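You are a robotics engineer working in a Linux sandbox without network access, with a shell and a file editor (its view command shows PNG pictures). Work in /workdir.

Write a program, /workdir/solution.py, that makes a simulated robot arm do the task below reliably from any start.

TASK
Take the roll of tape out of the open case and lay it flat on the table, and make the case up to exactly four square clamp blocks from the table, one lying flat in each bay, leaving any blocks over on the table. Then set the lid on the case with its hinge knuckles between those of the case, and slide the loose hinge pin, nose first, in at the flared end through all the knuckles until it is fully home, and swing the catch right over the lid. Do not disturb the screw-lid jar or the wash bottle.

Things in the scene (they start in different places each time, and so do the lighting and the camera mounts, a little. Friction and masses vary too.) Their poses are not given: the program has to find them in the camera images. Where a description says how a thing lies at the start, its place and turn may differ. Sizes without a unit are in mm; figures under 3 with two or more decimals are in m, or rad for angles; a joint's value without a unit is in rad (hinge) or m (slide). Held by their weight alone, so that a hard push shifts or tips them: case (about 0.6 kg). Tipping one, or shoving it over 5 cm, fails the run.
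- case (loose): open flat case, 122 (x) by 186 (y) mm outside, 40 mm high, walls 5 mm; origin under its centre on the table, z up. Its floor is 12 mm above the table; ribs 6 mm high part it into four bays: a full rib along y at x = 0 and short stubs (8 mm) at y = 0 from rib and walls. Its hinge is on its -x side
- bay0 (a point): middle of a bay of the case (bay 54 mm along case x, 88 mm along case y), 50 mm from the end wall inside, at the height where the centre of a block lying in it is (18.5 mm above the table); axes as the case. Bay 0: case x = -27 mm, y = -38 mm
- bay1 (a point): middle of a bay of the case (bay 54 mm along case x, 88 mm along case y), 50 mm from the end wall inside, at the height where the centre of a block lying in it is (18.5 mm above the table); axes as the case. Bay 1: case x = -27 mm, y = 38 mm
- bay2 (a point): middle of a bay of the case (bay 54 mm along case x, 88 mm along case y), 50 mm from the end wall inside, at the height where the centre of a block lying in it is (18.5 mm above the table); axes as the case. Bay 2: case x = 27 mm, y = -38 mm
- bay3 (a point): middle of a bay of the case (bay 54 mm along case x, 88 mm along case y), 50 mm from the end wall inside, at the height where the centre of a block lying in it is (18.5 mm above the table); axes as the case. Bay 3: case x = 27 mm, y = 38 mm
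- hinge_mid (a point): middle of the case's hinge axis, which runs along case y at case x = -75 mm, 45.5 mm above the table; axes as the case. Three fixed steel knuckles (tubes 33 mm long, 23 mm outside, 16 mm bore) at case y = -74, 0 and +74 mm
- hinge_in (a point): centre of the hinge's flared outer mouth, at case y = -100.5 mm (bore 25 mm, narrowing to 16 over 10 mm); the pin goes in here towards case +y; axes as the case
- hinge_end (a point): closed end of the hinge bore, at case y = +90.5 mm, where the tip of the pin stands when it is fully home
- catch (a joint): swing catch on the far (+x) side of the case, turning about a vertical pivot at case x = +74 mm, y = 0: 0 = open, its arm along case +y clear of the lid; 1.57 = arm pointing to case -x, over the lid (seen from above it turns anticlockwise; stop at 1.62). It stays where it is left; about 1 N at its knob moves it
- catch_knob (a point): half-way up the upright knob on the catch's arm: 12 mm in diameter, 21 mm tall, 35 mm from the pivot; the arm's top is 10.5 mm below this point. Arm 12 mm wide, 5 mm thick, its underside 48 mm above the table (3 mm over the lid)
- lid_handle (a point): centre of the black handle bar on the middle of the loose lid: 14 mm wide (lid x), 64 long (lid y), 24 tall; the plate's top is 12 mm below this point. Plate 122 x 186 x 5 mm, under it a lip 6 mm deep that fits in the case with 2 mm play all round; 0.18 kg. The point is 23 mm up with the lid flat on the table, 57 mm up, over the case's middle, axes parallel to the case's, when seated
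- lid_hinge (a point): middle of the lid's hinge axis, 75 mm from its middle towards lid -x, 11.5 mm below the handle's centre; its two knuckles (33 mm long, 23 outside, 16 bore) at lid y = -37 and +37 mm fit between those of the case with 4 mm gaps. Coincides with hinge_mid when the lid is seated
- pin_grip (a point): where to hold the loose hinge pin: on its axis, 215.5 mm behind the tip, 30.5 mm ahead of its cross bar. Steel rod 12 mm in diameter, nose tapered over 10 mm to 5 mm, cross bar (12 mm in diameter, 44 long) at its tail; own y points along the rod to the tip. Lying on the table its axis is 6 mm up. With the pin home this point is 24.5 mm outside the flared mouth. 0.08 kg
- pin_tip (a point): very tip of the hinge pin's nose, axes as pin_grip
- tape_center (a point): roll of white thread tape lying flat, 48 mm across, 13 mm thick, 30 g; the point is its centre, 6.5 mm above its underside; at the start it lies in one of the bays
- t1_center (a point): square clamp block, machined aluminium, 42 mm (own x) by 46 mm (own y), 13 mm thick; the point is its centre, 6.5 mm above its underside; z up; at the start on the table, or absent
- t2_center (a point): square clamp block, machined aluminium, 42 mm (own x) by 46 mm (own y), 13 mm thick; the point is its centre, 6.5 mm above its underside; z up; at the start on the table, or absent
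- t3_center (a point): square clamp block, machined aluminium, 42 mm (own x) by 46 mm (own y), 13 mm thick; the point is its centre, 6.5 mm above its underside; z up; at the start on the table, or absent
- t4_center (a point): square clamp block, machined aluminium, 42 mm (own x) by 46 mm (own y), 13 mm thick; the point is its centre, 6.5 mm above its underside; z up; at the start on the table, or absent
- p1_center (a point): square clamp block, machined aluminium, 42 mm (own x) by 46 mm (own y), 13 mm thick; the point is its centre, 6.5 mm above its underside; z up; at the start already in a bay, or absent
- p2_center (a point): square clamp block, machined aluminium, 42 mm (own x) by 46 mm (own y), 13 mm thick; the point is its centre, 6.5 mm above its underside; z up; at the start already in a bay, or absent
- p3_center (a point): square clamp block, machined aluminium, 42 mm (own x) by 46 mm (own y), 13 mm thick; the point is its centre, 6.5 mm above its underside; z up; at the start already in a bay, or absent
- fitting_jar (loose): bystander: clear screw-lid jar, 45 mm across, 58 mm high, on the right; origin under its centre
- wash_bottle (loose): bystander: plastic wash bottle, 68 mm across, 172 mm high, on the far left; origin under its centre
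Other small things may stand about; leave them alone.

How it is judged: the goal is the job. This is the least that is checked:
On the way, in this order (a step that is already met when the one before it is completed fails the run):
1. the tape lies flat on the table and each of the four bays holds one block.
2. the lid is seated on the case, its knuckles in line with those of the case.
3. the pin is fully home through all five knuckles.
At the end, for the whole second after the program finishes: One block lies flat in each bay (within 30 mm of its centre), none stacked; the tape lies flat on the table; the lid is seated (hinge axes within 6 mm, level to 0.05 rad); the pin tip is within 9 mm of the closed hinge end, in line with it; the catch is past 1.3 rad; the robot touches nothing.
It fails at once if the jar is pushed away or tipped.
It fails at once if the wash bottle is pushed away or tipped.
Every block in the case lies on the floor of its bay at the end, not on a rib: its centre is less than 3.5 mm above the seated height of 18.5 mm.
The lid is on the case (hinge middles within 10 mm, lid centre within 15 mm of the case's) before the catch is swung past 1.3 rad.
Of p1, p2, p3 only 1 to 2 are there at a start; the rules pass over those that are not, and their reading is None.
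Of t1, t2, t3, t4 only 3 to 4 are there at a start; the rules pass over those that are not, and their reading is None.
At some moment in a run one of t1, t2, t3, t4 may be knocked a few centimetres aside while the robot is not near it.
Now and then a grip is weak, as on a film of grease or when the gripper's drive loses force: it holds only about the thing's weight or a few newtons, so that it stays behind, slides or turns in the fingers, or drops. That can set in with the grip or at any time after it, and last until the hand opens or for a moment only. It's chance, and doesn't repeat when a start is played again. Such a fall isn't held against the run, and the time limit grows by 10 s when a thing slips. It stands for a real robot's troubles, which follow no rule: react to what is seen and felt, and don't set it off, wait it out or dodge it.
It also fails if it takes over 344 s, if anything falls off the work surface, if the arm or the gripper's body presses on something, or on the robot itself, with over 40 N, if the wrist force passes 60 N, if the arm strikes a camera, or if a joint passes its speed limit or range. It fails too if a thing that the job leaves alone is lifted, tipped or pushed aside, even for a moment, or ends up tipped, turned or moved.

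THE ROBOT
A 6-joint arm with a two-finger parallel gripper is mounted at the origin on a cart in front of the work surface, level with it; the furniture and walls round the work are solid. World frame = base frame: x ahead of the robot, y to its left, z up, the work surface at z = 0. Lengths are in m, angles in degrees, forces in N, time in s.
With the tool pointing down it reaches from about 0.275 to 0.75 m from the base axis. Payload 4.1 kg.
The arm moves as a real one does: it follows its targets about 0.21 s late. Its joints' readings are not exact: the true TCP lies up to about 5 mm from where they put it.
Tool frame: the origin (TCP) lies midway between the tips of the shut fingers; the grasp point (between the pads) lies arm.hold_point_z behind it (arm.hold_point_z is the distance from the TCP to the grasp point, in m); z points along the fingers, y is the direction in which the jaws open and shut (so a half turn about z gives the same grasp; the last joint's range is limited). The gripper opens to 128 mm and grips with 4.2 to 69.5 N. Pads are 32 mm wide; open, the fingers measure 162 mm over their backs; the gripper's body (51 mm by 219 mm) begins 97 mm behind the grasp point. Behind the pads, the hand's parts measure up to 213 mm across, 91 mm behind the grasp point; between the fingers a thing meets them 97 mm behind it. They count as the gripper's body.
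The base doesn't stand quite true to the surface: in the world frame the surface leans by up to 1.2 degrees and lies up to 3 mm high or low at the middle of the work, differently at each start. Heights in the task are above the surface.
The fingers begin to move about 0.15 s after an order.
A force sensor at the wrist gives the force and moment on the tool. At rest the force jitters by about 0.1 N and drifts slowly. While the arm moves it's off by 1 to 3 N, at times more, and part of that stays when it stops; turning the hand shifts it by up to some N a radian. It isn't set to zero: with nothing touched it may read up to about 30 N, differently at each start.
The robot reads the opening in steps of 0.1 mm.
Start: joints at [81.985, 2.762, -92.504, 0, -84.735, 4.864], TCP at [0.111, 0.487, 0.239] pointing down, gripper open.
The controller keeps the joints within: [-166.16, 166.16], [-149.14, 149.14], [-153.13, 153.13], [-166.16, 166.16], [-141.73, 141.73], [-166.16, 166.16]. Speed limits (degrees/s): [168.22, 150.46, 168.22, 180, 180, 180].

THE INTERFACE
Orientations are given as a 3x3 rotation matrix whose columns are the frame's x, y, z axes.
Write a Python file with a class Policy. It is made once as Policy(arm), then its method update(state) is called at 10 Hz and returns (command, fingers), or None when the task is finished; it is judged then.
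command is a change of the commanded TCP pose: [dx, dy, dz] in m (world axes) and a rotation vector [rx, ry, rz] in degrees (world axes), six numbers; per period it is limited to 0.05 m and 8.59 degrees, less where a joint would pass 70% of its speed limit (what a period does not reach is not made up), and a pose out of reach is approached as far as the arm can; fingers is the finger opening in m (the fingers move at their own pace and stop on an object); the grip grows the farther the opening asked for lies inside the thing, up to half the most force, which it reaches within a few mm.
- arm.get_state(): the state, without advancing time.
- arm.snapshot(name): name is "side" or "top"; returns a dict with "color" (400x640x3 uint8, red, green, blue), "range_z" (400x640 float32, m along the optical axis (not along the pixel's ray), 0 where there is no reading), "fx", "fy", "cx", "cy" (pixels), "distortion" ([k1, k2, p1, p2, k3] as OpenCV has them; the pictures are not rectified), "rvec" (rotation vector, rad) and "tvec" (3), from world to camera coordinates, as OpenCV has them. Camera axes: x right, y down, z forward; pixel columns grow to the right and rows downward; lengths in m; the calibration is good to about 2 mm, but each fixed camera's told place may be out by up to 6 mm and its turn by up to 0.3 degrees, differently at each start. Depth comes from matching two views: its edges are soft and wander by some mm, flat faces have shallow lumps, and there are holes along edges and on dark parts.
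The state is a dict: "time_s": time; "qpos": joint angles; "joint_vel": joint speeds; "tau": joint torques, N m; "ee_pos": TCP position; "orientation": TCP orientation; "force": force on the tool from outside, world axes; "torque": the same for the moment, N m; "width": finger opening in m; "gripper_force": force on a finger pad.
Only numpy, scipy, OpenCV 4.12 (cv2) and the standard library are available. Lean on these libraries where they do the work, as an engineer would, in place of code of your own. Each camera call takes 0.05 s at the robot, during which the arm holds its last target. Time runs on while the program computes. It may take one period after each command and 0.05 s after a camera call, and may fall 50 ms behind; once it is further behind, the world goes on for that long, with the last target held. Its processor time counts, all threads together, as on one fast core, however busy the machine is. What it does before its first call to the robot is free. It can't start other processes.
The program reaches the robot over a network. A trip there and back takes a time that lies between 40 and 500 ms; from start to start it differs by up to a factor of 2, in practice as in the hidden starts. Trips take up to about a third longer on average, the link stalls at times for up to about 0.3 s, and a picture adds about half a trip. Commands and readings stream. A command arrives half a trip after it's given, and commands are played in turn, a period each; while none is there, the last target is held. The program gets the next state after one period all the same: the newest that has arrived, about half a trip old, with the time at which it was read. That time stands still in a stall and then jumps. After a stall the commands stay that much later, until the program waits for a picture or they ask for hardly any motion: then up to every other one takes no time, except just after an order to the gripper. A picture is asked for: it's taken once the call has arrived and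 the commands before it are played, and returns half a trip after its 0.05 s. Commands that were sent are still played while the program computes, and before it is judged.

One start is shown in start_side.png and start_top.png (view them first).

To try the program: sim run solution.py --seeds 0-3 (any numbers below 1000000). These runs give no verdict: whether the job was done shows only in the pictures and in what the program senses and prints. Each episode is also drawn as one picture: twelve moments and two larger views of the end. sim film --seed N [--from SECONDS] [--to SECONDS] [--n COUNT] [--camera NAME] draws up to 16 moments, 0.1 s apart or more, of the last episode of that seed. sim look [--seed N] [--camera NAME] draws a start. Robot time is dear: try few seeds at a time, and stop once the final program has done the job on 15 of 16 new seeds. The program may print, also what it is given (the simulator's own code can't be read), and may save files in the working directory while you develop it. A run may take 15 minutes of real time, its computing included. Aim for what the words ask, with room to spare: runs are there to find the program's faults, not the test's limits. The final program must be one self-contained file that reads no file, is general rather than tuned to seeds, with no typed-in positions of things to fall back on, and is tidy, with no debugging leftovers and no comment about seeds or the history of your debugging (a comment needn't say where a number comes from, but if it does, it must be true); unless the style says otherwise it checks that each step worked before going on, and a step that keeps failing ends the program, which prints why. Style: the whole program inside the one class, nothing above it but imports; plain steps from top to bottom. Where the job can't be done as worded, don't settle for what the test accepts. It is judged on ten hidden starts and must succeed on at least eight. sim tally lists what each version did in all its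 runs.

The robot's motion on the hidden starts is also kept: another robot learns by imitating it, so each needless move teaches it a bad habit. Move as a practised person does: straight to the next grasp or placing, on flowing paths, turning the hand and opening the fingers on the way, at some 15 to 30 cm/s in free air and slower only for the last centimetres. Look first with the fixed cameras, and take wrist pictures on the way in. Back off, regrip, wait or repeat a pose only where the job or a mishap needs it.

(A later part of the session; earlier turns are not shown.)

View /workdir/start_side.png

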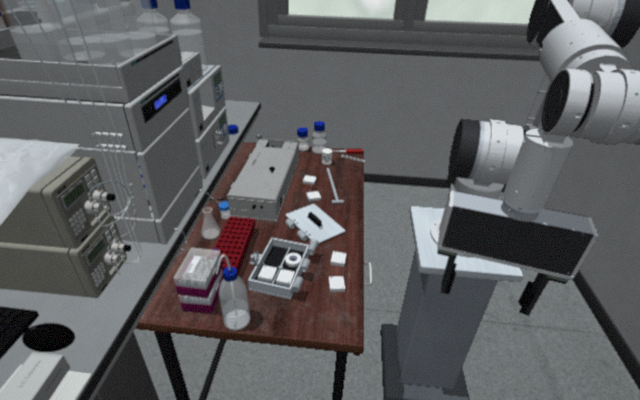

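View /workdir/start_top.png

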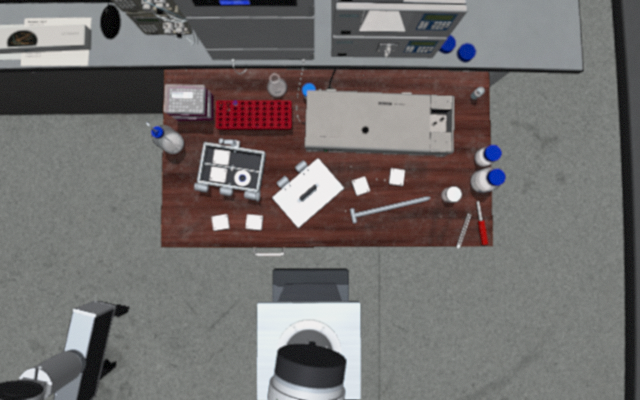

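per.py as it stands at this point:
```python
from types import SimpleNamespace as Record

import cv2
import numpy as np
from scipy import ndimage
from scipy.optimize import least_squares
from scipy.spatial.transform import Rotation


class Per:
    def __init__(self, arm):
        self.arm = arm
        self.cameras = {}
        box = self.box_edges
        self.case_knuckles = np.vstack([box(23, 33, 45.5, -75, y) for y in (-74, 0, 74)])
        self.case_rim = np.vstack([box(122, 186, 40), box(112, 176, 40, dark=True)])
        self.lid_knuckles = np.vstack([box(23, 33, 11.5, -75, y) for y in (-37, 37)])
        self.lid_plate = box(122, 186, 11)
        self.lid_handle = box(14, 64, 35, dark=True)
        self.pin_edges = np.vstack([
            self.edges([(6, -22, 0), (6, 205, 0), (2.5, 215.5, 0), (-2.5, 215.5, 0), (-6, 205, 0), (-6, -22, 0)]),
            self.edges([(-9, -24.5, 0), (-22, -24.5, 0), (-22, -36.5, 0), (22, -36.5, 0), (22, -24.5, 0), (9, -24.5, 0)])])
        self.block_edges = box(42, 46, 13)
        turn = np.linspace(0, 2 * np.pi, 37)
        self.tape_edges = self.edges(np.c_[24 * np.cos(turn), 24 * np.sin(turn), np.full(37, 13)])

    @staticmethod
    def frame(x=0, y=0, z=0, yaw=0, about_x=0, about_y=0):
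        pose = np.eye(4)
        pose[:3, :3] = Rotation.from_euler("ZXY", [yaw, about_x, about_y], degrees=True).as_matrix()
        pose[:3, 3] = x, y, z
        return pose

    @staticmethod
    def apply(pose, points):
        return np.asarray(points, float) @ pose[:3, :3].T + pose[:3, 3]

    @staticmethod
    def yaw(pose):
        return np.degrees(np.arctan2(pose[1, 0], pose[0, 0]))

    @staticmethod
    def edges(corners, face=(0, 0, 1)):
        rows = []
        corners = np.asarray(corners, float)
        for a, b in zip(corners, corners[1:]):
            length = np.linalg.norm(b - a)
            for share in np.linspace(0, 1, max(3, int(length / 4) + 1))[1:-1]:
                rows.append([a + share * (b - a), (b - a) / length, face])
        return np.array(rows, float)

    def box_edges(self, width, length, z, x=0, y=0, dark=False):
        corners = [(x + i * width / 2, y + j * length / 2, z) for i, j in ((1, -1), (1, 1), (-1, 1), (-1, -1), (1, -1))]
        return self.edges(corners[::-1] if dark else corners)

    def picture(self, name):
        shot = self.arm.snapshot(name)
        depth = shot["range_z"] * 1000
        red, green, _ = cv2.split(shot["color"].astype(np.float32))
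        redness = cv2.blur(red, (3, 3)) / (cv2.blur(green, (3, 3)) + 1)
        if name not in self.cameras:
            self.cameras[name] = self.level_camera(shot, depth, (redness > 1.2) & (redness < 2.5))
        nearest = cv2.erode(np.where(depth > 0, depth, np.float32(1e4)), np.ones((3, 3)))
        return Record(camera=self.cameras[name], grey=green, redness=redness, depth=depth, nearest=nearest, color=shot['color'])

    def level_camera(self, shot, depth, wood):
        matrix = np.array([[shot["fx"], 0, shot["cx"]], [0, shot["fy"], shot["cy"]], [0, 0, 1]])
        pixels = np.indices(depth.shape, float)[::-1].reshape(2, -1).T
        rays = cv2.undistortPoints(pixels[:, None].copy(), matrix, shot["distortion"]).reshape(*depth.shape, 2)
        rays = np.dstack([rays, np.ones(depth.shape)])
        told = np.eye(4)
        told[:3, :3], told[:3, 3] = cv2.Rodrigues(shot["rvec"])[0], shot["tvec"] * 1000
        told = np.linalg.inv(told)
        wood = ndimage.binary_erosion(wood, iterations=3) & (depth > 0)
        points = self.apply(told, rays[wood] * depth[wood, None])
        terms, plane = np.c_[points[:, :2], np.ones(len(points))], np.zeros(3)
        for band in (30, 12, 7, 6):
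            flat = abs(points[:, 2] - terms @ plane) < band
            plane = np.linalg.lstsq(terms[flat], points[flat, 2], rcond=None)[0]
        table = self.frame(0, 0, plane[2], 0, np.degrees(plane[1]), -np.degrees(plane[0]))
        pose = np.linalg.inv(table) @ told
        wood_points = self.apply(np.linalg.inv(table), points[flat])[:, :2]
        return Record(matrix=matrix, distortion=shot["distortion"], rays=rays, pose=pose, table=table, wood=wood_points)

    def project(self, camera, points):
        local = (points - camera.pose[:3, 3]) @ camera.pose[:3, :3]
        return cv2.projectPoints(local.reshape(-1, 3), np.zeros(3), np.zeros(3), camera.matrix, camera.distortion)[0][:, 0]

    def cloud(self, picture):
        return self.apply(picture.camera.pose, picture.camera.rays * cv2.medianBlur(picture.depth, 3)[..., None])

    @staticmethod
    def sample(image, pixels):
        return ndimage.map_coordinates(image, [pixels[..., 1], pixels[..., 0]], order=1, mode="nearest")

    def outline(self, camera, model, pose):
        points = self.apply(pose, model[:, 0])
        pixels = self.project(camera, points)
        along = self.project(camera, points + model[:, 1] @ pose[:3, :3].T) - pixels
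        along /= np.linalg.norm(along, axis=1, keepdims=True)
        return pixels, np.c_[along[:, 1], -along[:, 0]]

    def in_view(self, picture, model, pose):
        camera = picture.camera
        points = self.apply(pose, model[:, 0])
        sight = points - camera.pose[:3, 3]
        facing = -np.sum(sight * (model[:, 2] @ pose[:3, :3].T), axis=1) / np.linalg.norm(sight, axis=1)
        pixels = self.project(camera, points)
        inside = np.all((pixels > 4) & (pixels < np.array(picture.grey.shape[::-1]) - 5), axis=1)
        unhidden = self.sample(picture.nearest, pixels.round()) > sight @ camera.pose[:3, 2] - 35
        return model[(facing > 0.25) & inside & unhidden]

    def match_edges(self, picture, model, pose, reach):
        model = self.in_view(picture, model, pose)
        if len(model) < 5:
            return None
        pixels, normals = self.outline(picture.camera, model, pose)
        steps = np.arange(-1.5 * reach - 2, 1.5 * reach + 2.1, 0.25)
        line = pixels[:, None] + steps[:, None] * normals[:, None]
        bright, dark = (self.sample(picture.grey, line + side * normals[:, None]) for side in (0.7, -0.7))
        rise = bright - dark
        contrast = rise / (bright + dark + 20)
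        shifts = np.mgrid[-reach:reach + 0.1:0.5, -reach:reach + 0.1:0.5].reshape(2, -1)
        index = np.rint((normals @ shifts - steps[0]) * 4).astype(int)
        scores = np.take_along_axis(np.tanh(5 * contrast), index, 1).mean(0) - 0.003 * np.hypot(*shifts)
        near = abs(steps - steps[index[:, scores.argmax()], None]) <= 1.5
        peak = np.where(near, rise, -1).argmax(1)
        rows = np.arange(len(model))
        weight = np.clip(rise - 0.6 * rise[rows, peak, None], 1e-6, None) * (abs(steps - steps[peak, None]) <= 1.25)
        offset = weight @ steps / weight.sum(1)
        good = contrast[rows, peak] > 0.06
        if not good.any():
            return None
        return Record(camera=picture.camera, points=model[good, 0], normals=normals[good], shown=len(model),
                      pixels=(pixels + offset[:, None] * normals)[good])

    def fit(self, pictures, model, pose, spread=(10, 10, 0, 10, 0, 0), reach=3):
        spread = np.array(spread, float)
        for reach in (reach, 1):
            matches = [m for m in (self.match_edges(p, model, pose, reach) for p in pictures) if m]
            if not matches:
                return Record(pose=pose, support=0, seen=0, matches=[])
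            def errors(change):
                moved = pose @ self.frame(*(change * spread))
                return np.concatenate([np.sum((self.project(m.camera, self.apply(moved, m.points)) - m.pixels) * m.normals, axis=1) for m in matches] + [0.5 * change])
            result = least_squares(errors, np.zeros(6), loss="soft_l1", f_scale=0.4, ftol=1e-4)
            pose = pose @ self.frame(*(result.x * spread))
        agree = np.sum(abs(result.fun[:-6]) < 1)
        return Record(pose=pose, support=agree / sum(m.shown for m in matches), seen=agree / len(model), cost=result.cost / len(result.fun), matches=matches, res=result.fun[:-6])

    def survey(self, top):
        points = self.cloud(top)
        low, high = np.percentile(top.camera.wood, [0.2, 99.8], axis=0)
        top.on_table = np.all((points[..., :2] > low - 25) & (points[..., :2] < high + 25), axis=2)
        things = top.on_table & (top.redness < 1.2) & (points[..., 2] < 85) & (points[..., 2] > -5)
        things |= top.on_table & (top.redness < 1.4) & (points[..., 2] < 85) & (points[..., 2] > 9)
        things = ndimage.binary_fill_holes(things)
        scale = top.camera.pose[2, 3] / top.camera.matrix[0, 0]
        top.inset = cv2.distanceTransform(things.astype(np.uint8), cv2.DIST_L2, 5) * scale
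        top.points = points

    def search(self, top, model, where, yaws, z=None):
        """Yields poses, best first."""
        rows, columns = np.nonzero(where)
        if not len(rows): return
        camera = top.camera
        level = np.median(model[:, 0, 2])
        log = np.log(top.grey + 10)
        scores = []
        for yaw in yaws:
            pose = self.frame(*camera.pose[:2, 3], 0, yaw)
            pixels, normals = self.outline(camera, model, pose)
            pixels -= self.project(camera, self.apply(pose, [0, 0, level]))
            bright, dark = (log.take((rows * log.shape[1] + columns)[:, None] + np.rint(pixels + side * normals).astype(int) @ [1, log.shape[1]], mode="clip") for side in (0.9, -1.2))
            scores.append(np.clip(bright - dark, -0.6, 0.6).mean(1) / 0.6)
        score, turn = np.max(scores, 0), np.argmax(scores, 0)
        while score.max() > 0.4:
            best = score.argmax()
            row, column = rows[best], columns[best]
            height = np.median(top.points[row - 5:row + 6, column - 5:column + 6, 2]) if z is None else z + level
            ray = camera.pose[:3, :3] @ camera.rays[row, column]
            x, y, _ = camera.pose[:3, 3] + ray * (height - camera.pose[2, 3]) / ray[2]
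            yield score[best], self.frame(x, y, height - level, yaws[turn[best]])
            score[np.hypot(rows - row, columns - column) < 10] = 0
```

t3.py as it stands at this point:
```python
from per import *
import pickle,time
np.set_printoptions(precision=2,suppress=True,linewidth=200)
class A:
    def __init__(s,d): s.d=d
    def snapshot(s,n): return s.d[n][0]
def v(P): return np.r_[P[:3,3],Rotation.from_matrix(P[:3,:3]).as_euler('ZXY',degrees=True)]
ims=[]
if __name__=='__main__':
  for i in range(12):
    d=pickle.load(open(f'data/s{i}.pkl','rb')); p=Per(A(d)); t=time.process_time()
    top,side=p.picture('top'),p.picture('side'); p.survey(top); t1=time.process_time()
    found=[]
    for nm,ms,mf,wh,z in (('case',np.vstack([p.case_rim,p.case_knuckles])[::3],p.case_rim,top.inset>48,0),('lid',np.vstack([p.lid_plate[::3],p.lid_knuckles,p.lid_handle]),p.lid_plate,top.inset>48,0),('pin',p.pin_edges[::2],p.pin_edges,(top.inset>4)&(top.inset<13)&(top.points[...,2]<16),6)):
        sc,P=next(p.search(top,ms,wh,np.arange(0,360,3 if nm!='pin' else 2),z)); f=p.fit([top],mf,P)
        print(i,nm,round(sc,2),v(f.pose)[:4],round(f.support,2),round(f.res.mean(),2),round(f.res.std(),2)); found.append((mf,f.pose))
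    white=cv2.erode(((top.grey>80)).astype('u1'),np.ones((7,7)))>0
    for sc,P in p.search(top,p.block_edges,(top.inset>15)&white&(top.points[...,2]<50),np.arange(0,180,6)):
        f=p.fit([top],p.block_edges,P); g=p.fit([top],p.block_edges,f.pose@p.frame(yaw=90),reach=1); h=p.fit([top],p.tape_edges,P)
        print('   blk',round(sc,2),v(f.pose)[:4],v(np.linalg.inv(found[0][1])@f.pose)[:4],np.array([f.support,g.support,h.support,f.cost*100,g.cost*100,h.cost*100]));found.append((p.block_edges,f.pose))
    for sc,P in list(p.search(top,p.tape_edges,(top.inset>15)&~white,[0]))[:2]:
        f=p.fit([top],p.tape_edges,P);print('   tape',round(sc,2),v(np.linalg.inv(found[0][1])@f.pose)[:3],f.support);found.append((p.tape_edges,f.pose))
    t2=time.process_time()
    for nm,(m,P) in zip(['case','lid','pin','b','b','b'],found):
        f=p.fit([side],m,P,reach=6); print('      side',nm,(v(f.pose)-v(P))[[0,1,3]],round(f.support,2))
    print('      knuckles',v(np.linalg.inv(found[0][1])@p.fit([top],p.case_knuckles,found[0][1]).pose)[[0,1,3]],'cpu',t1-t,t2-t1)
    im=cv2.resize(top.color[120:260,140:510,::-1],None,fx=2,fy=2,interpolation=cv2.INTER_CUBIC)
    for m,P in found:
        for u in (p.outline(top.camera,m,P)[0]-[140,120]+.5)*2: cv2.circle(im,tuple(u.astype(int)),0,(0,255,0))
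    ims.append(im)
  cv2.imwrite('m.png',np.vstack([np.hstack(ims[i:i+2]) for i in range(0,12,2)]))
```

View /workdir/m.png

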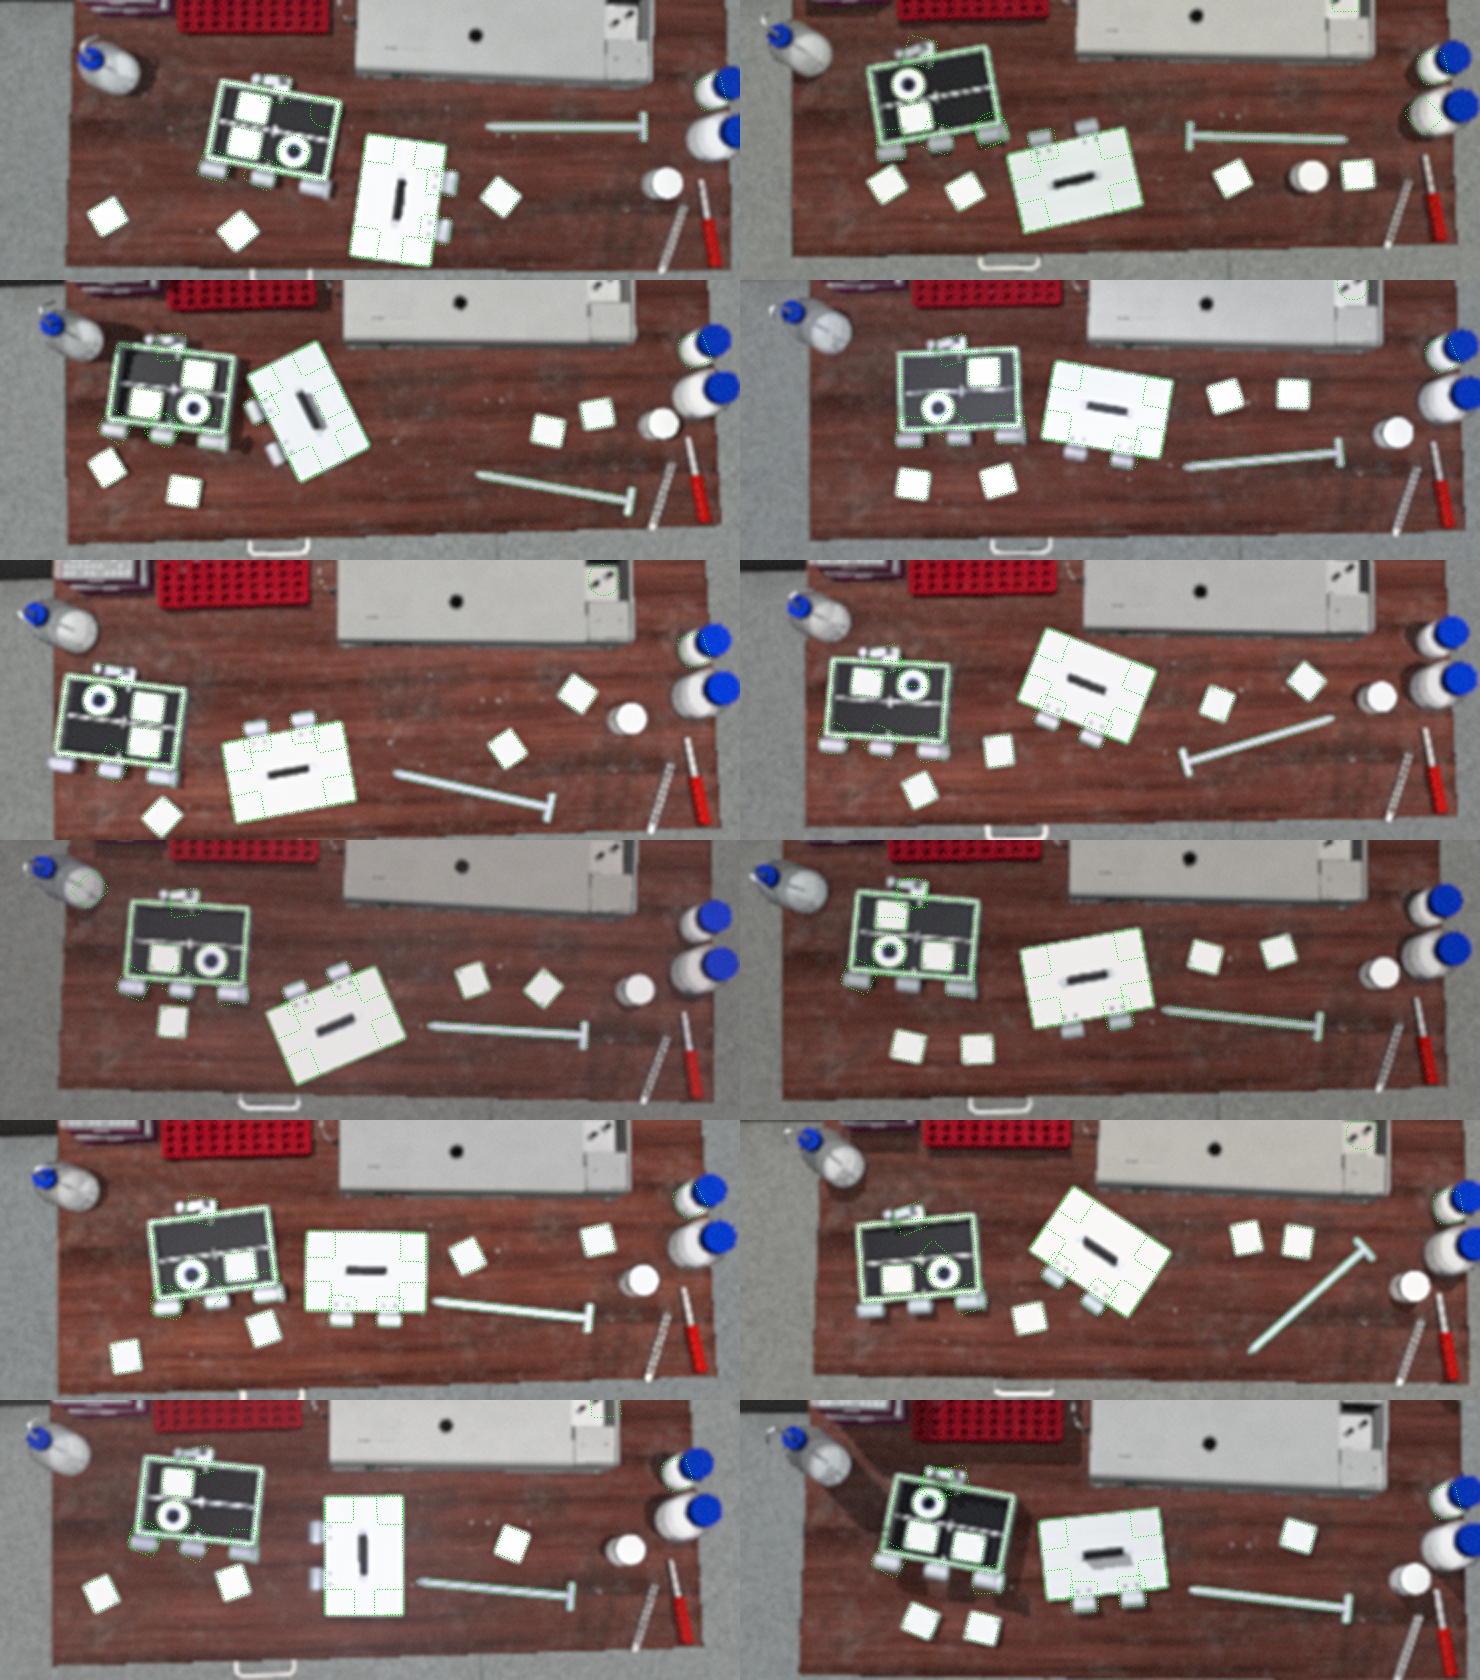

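```bash
cd /workdir; python3 - <<'E'
s=open('per.py').read()
s=s.replace("grey=green,","grey=green, light=(green / 255) ** 2.2,")
s=s.replace("self.sample(picture.grey, line","self.sample(picture.light, line").replace("(bright + dark + 20)","(bright + dark + 0.02)").replace("np.tanh(5 * contrast)","np.tanh(2.5 * contrast)").replace("contrast[rows, peak] > 0.06","contrast[rows, peak] > 0.12")
open('per.py','w').write(s)
s=open('t3.py').read()
s=s.replace("        f=p.fit([top],p.block_edges,P);","        if sc<.7: break\n        f=p.fit([top],p.block_edges,P);").replace("[0]))[:2]","[0]))[:1]").replace("print('   blk'","0 and print('   blk'").replace("print('   tape'","0 and print('   tape'").replace("round(f.support,2))\n    print('      kn","round(f.support,2),v(P)[:2],round(f.res.mean(),2) if f.support else 0,'z free',(v(p.fit([side],m,f.pose,spread=(99,99,99,9,0,0)).pose)[2].round(1),v(p.fit([top],m,P,spread=(99,99,99,9,0,0)).pose)[2].round(1)) if nm!='b' else '')\n    print('      kn").replace("found.append((p.block_edges,f.pose))","f.pose[2,3]=0 if f.pose[2,3]<6 else 12;found.append((p.block_edges,p.fit([top],p.block_edges,f.pose).pose))")
open('t3.py','w').write(s)
E
OMP_NUM_THREADS=1 OPENBLAS_NUM_THREADS=1 python3 t3.py | sed 's/np.float64//g'
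```

```text
0 case 0.64 [536.77 134.49   0.   -10.23] 0.98 0.39 0.2
0 lid 0.79 [431.87 -55.54   0.    82.13] 1.0 0.17 0.17
0 pin 1.0 [ 546.29 -407.08    6.      0.17] 1.0 -0.28 0.14
      side case [-5.91  5.    0.15] 0.9 [536.77 134.49] 0.35 z free ((0.5), (-2.5))
      side lid [-5.5   5.28  0.06] 0.98 [431.87 -55.54] -0.13 z free ((-5.7), (8.5))
      side pin [-3.9  -1.02  0.14] 0.98 [ 546.29 -407.08] -0.09 z free ((-16.7), (-21.6))
      side b [-5.45  5.07  0.64] 1.0 [ 436.8  -212.76] 0.04 z free 
      side b [-6.2   3.4   0.41] 1.0 [383.6  189.13] 0.04 z free 
      side b [-6.82  3.08 -0.07] 1.0 [404.76 390.88] 0.03 z free 
      knuckles [6.01 1.33 0.18] cpu 0.4182420469999999 1.387283656
1 case 0.64 [561.08 236.1    0.     9.28] 0.97 0.42 0.19
1 lid 0.8 [ 430.03   25.65    0.   -167.83] 1.0 -0.01 0.13
1 pin 1.0 [ 493.6  -184.91    6.    177.5 ] 0.99 -0.34 0.14
      side case [ 2.69 -7.09 -0.06] 0.95 [561.08 236.1 ] 0.3 z free ((-2.7), (-0.3))
      side lid [ 2.49 -6.39 -0.12] 1.0 [430.03  25.65] -0.1 z free ((-5.2), (-1.2))
      side pin [ 2.24 -7.53 -0.16] 1.0 [ 493.6  -184.91] -0.16 z free ((-25.8), (-39.1))
      side b [0. 0. 0.] 0 [ 429.22 -412.95] 0 z free 
      side b [ 2.31 -5.11  2.06] 1.0 [ 427.51 -217.75] -0.01 z free 
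      side b [ 3.32 -8.19 -0.  ] 1.0 [428.23 313.61] -0.02 z free 
      knuckles [5.67 1.68 0.25] cpu 0.24448695900000006 1.172079428
2 case 0.61 [564.87 282.2    0.    -8.4 ] 0.98 0.38 0.22
2 lid 0.77 [525.02  71.51   0.   -64.81] 1.0 0.12 0.1
2 pin 1.0 [ 374.9  -399.23    6.    -11.92] 1.0 -0.35 0.1
      side case [2.43 5.39 0.2 ] 0.85 [564.87 282.2 ] 0.24 z free ((0.5), (0.6))
      side lid [2.89 5.33 0.06] 0.87 [525.02  71.51] 0.02 z free ((-0.6), (6.8))
      side pin [4.24 0.47 0.21] 0.99 [ 374.9  -399.23] -0.09 z free ((2.3), (-47.7))
      side b [1.35 5.   0.42] 0.97 [445.38 390.59] 0.32 z free 
      side b [ 3.31 14.17 -0.12] 1.0 [ 507.26 -382.74] 0.26 z free 
      side b [ 5.22 13.57 -0.3 ] 0.87 [ 482.97 -303.57] 0.39 z free 
      knuckles [ 5.92  1.6  -0.1 ] cpu 0.2492385610000003 1.3701891769999994
3 case 0.61 [551.54 206.04   0.     1.8 ] 0.98 0.39 0.19
3 lid 0.78 [519.96 -21.23   0.   -10.67] 1.0 0.15 0.16
3 pin 0.99 [ 445.94 -352.99    6.      4.71] 1.0 -0.38 0.16
      side case [ 0.12  9.95 -0.23] 0.91 [551.54 206.04] 0.29 z free ((-2.7), (-2.2))
      side lid [-1.11 11.13 -0.08] 1.0 [519.96 -21.23] -0.16 z free ((-6.7), (7.5))
      side pin [-2.    6.51 -0.33] 1.0 [ 445.94 -352.99] -0.19 z free ((-20.9), (-41.2))
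      side b [-2.64 11.75 -0.51] 1.0 [ 540.31 -312.25] -0.11 z free 
      side b [ 0.44  9.31 -1.31] 1.0 [407.2 282.7] -0.09 z free 
      side b [-1.18 11.09  0.41] 1.0 [ 538.01 -205.7 ] -0.08 z free 
      knuckles [6.26 1.95 0.1 ] cpu 0.2156733769999999 1.304217671
4 case 0.65 [506.6  344.38   0.    -8.88] 0.98 0.37 0.17
4 lid 0.79 [ 422.6    93.22    0.   -171.13] 1.0 0.12 0.16
4 pin 1.0 [ 362.23 -274.89    6.    -14.57] 1.0 -0.42 0.13
      side case [ 4.44 -2.06  0.28] 0.98 [506.6  344.38] 0.27 z free ((0.0), (-1.4))
      side lid [ 5.87 -2.13  0.25] 1.0 [422.6   93.22] -0.17 z free ((-7.8), (5.4))
      side pin [ 8.52 -7.98  0.41] 1.0 [ 362.23 -274.89] -0.13 z free ((-2.6), (-64.8))
      side b [ 8.33 -0.77  0.04] 1.0 [ 446.47 -243.39] 0.02 z free 
      side b [ 8.61  1.01 -0.78] 1.0 [ 527.8  -356.05] 0.03 z free 
      side b [ 4.9  -3.48  0.16] 1.0 [360.14 288.78] -0.02 z free 
      knuckles [5.41 2.56 0.13] cpu 0.1539677190000006 1.086511883
5 case 0.56 [518.42 316.65   0.    -4.55] 0.98 0.37 0.2
5 lid 0.81 [537.97   7.72   0.   -22.56] 1.0 0.07 0.15
5 pin 1.0 [ 422.28 -175.41    6.   -164.51] 1.0 -0.43 0.12
      side case [-0.61  1.75  0.21] 0.98 [518.42 316.65] 0.26 z free ((-1.1), (-1.9))
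      side lid [1.26 2.6  0.32] 1.0 [537.97   7.72] -0.04 z free ((-1.6), (2.8))
      side pin [ 1.09 -0.73  0.37] 1.0 [ 422.28 -175.41] -0.11 z free ((-25.0), (-81.7))
      side b [2.12 4.48 0.14] 1.0 [ 537.49 -339.24] 0.17 z free 
      side b [ 0.22  0.99 -1.64] 1.0 [437.2  147.22] 0.05 z free 
      side b [2.18 3.39 0.8 ] 1.0 [ 504.87 -196.55] 0.14 z free 
      knuckles [5.94 2.6  0.26] cpu 0.16152837299999945 1.05041516
6 case 0.6 [552.46 248.99   0.    -2.35] 0.93 0.4 0.24
6 lid 0.8 [ 431.59   17.15    0.   -155.58] 1.0 -0.13 0.18
6 pin 1.0 [ 425.67 -341.1     6.     -2.25] 1.0 -0.38 0.13
      side case [ 0.79  9.36 -0.39] 0.97 [552.46 248.99] 0.31 z free ((-1.4), (-5.5))
      side lid [-0.91 10.34 -0.32] 1.0 [431.59  17.15] -0.14 z free ((-7.1), (-8.8))
      side pin [-2.63  5.59 -0.29] 1.0 [ 425.67 -341.1 ] -0.18 z free ((-22.1), (-58.0))
      side b [-1.98 12.2  -1.85] 1.0 [ 496.08 -306.21] 0.12 z free 
      side b [ 0.77  9.66 -0.68] 1.0 [430.07 272.36] -0.03 z free 
      side b [-1.7  11.13  0.07] 1.0 [ 506.56 -194.59] 0.02 z free 
      knuckles [6.29 2.25 0.17] cpu 0.17089575600000018 1.0797616999999988
7 case 0.7 [570.17 245.26   0.    -5.55] 0.98 0.35 0.16
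7 lid 0.79 [503.46 -13.97   0.     9.71] 1.0 -0.01 0.15
7 pin 0.98 [ 427.2  -342.07    6.     -7.02] 1.0 -0.39 0.13
      side case [-1.14  3.94 -0.06] 0.98 [570.17 245.26] 0.28 z free ((0.6), (2.1))
      side lid [-1.33  5.54  0.06] 1.0 [503.46 -13.97] 0.03 z free ((1.6), (-1.3))
      side pin [-1.4   0.28 -0.15] 1.0 [ 427.2  -342.07] -0.15 z free ((-12.2), (-55.8))
      side b [-1.65  5.99 -0.11] 1.0 [ 533.3  -196.96] 0.19 z free 
      side b [-1.26  6.89  0.07] 1.0 [ 541.06 -311.14] 0.11 z free 
      side b [-0.82  3.55  0.92] 1.0 [397.16 155.11] 0.02 z free 
      knuckles [5.85 2.33 0.31] cpu 0.1697549949999999 1.2997297659999987
8 case 0.68 [532.67 205.23   0.     5.93] 0.94 0.39 0.14
8 lid 0.81 [499.76 -29.46   0.    -2.52] 0.99 0.23 0.17
8 pin 1.0 [ 420.83 -346.96    6.     -8.  ] 1.0 -0.27 0.13
      side case [-1.58 -5.7   0.03] 0.93 [532.67 205.23] 0.31 z free ((2.1), (2.1))
      side lid [-1.86 -4.97  0.07] 1.0 [499.76 -29.46] -0.06 z free ((-2.8), (12.5))
      side pin [ -2.26 -10.05  -0.06] 1.0 [ 420.83 -346.96] -0.14 z free ((-15.2), (-23.5))
      side b [-1.88 -3.58  1.46] 1.0 [ 518.87 -189.14] 0.04 z free 
      side b [-1.79 -2.16  1.88] 1.0 [ 538.89 -396.67] -0.03 z free 
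      side b [-2.08 -6.5  -0.24] 1.0 [377.59 346.69] 0.05 z free 
      knuckles [5.57 1.96 0.17] cpu 0.18936130499999848 1.102659120000002
9 case 0.56 [513.75 287.84   0.     5.64] 0.96 0.38 0.22
9 lid 0.81 [529.37   7.23   0.   -33.76] 1.0 0.1 0.11
9 pin 0.99 [ 516.67 -385.76    6.     41.86] 1.0 -0.38 0.1
      side case [-5.82  5.22  0.36] 0.99 [513.75 287.84] 0.26 z free ((-2.5), (-2.8))
      side lid [-3.98  6.24  0.32] 0.93 [529.37   7.23] -0.08 z free ((-4.2), (4.8))
      side pin [-0.17  2.91  0.59] 0.98 [ 516.67 -385.76] 0.2 z free ((32.3), (-56.4))
      side b [-4.58  4.47  0.92] 1.0 [423.4  116.39] 0.04 z free 
      side b [-2.49  7.69 -0.15] 1.0 [ 552.55 -221.53] 0.03 z free 
      side b [-2.08  8.37 -0.92] 1.0 [ 547.51 -302.34] 0.02 z free 
      knuckles [6.52 2.39 0.05] cpu 0.18240076000000016 0.9664042389999992
10 case 0.57 [572.29 215.64   0.    -7.31] 0.97 0.43 0.21
10 lid 0.77 [481.75 -35.99   0.   -91.53] 1.0 0.12 0.18
10 pin 0.98 [ 411.82 -330.51    6.     -7.24] 1.0 -0.39 0.17
      side case [0.75 4.27 0.1 ] 0.9 [572.29 215.64] 0.34 z free ((3.5), (-5.0))
      side lid [0.73 3.54 0.49] 0.91 [481.75 -35.99] -0.04 z free ((-2.1), (6.5))
      side pin [ 0.94 -4.86  0.17] 1.0 [ 411.82 -330.51] -0.08 z free ((-2.7), (-43.7))
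      side b [-1.07  3.78 -0.21] 1.0 [433.57 376.84] 0.06 z free 
      side b [-0.07  3.23 -0.46] 1.0 [445.12 169.62] -0.01 z free 
      side b [1.55 2.7  0.08] 0.97 [ 493.29 -269.87] 0.06 z free 
      knuckles [5.91 1.64 0.47] cpu 0.15166238800000187 1.0110989599999982
11 case 0.59 [546.13 224.23   0.    -9.72] 0.92 0.39 0.17
11 lid 0.83 [504.81 -12.06   0.     6.94] 0.91 0.0 0.15
11 pin 1.0 [ 428.09 -360.05    6.     -6.38] 1.0 -0.36 0.1
      side case [16.79  0.66  0.22] 0.59 [546.13 224.23] 0.2 z free ((5.9), (1.0))
      side lid [17.43  1.37  0.36] 0.91 [504.81 -12.06] -0.01 z free ((-3.1), (0.1))
      side pin [18.92 -4.56  0.18] 0.99 [ 428.09 -360.05] -0.14 z free ((-16.6), (-52.4))
      side b [16.02 -0.84  0.29] 0.76 [398.71 267.06] -0.02 z free 
      side b [16.44 -1.16  0.36] 0.76 [388.81 171.52] -0.07 z free 
      side b [17.26  1.2  -2.58] 0.76 [ 535.83 -313.66] -0.02 z free 
      knuckles [6.3  1.5  0.08] cpu 0.15837572099999875 1.1266063900000027
```

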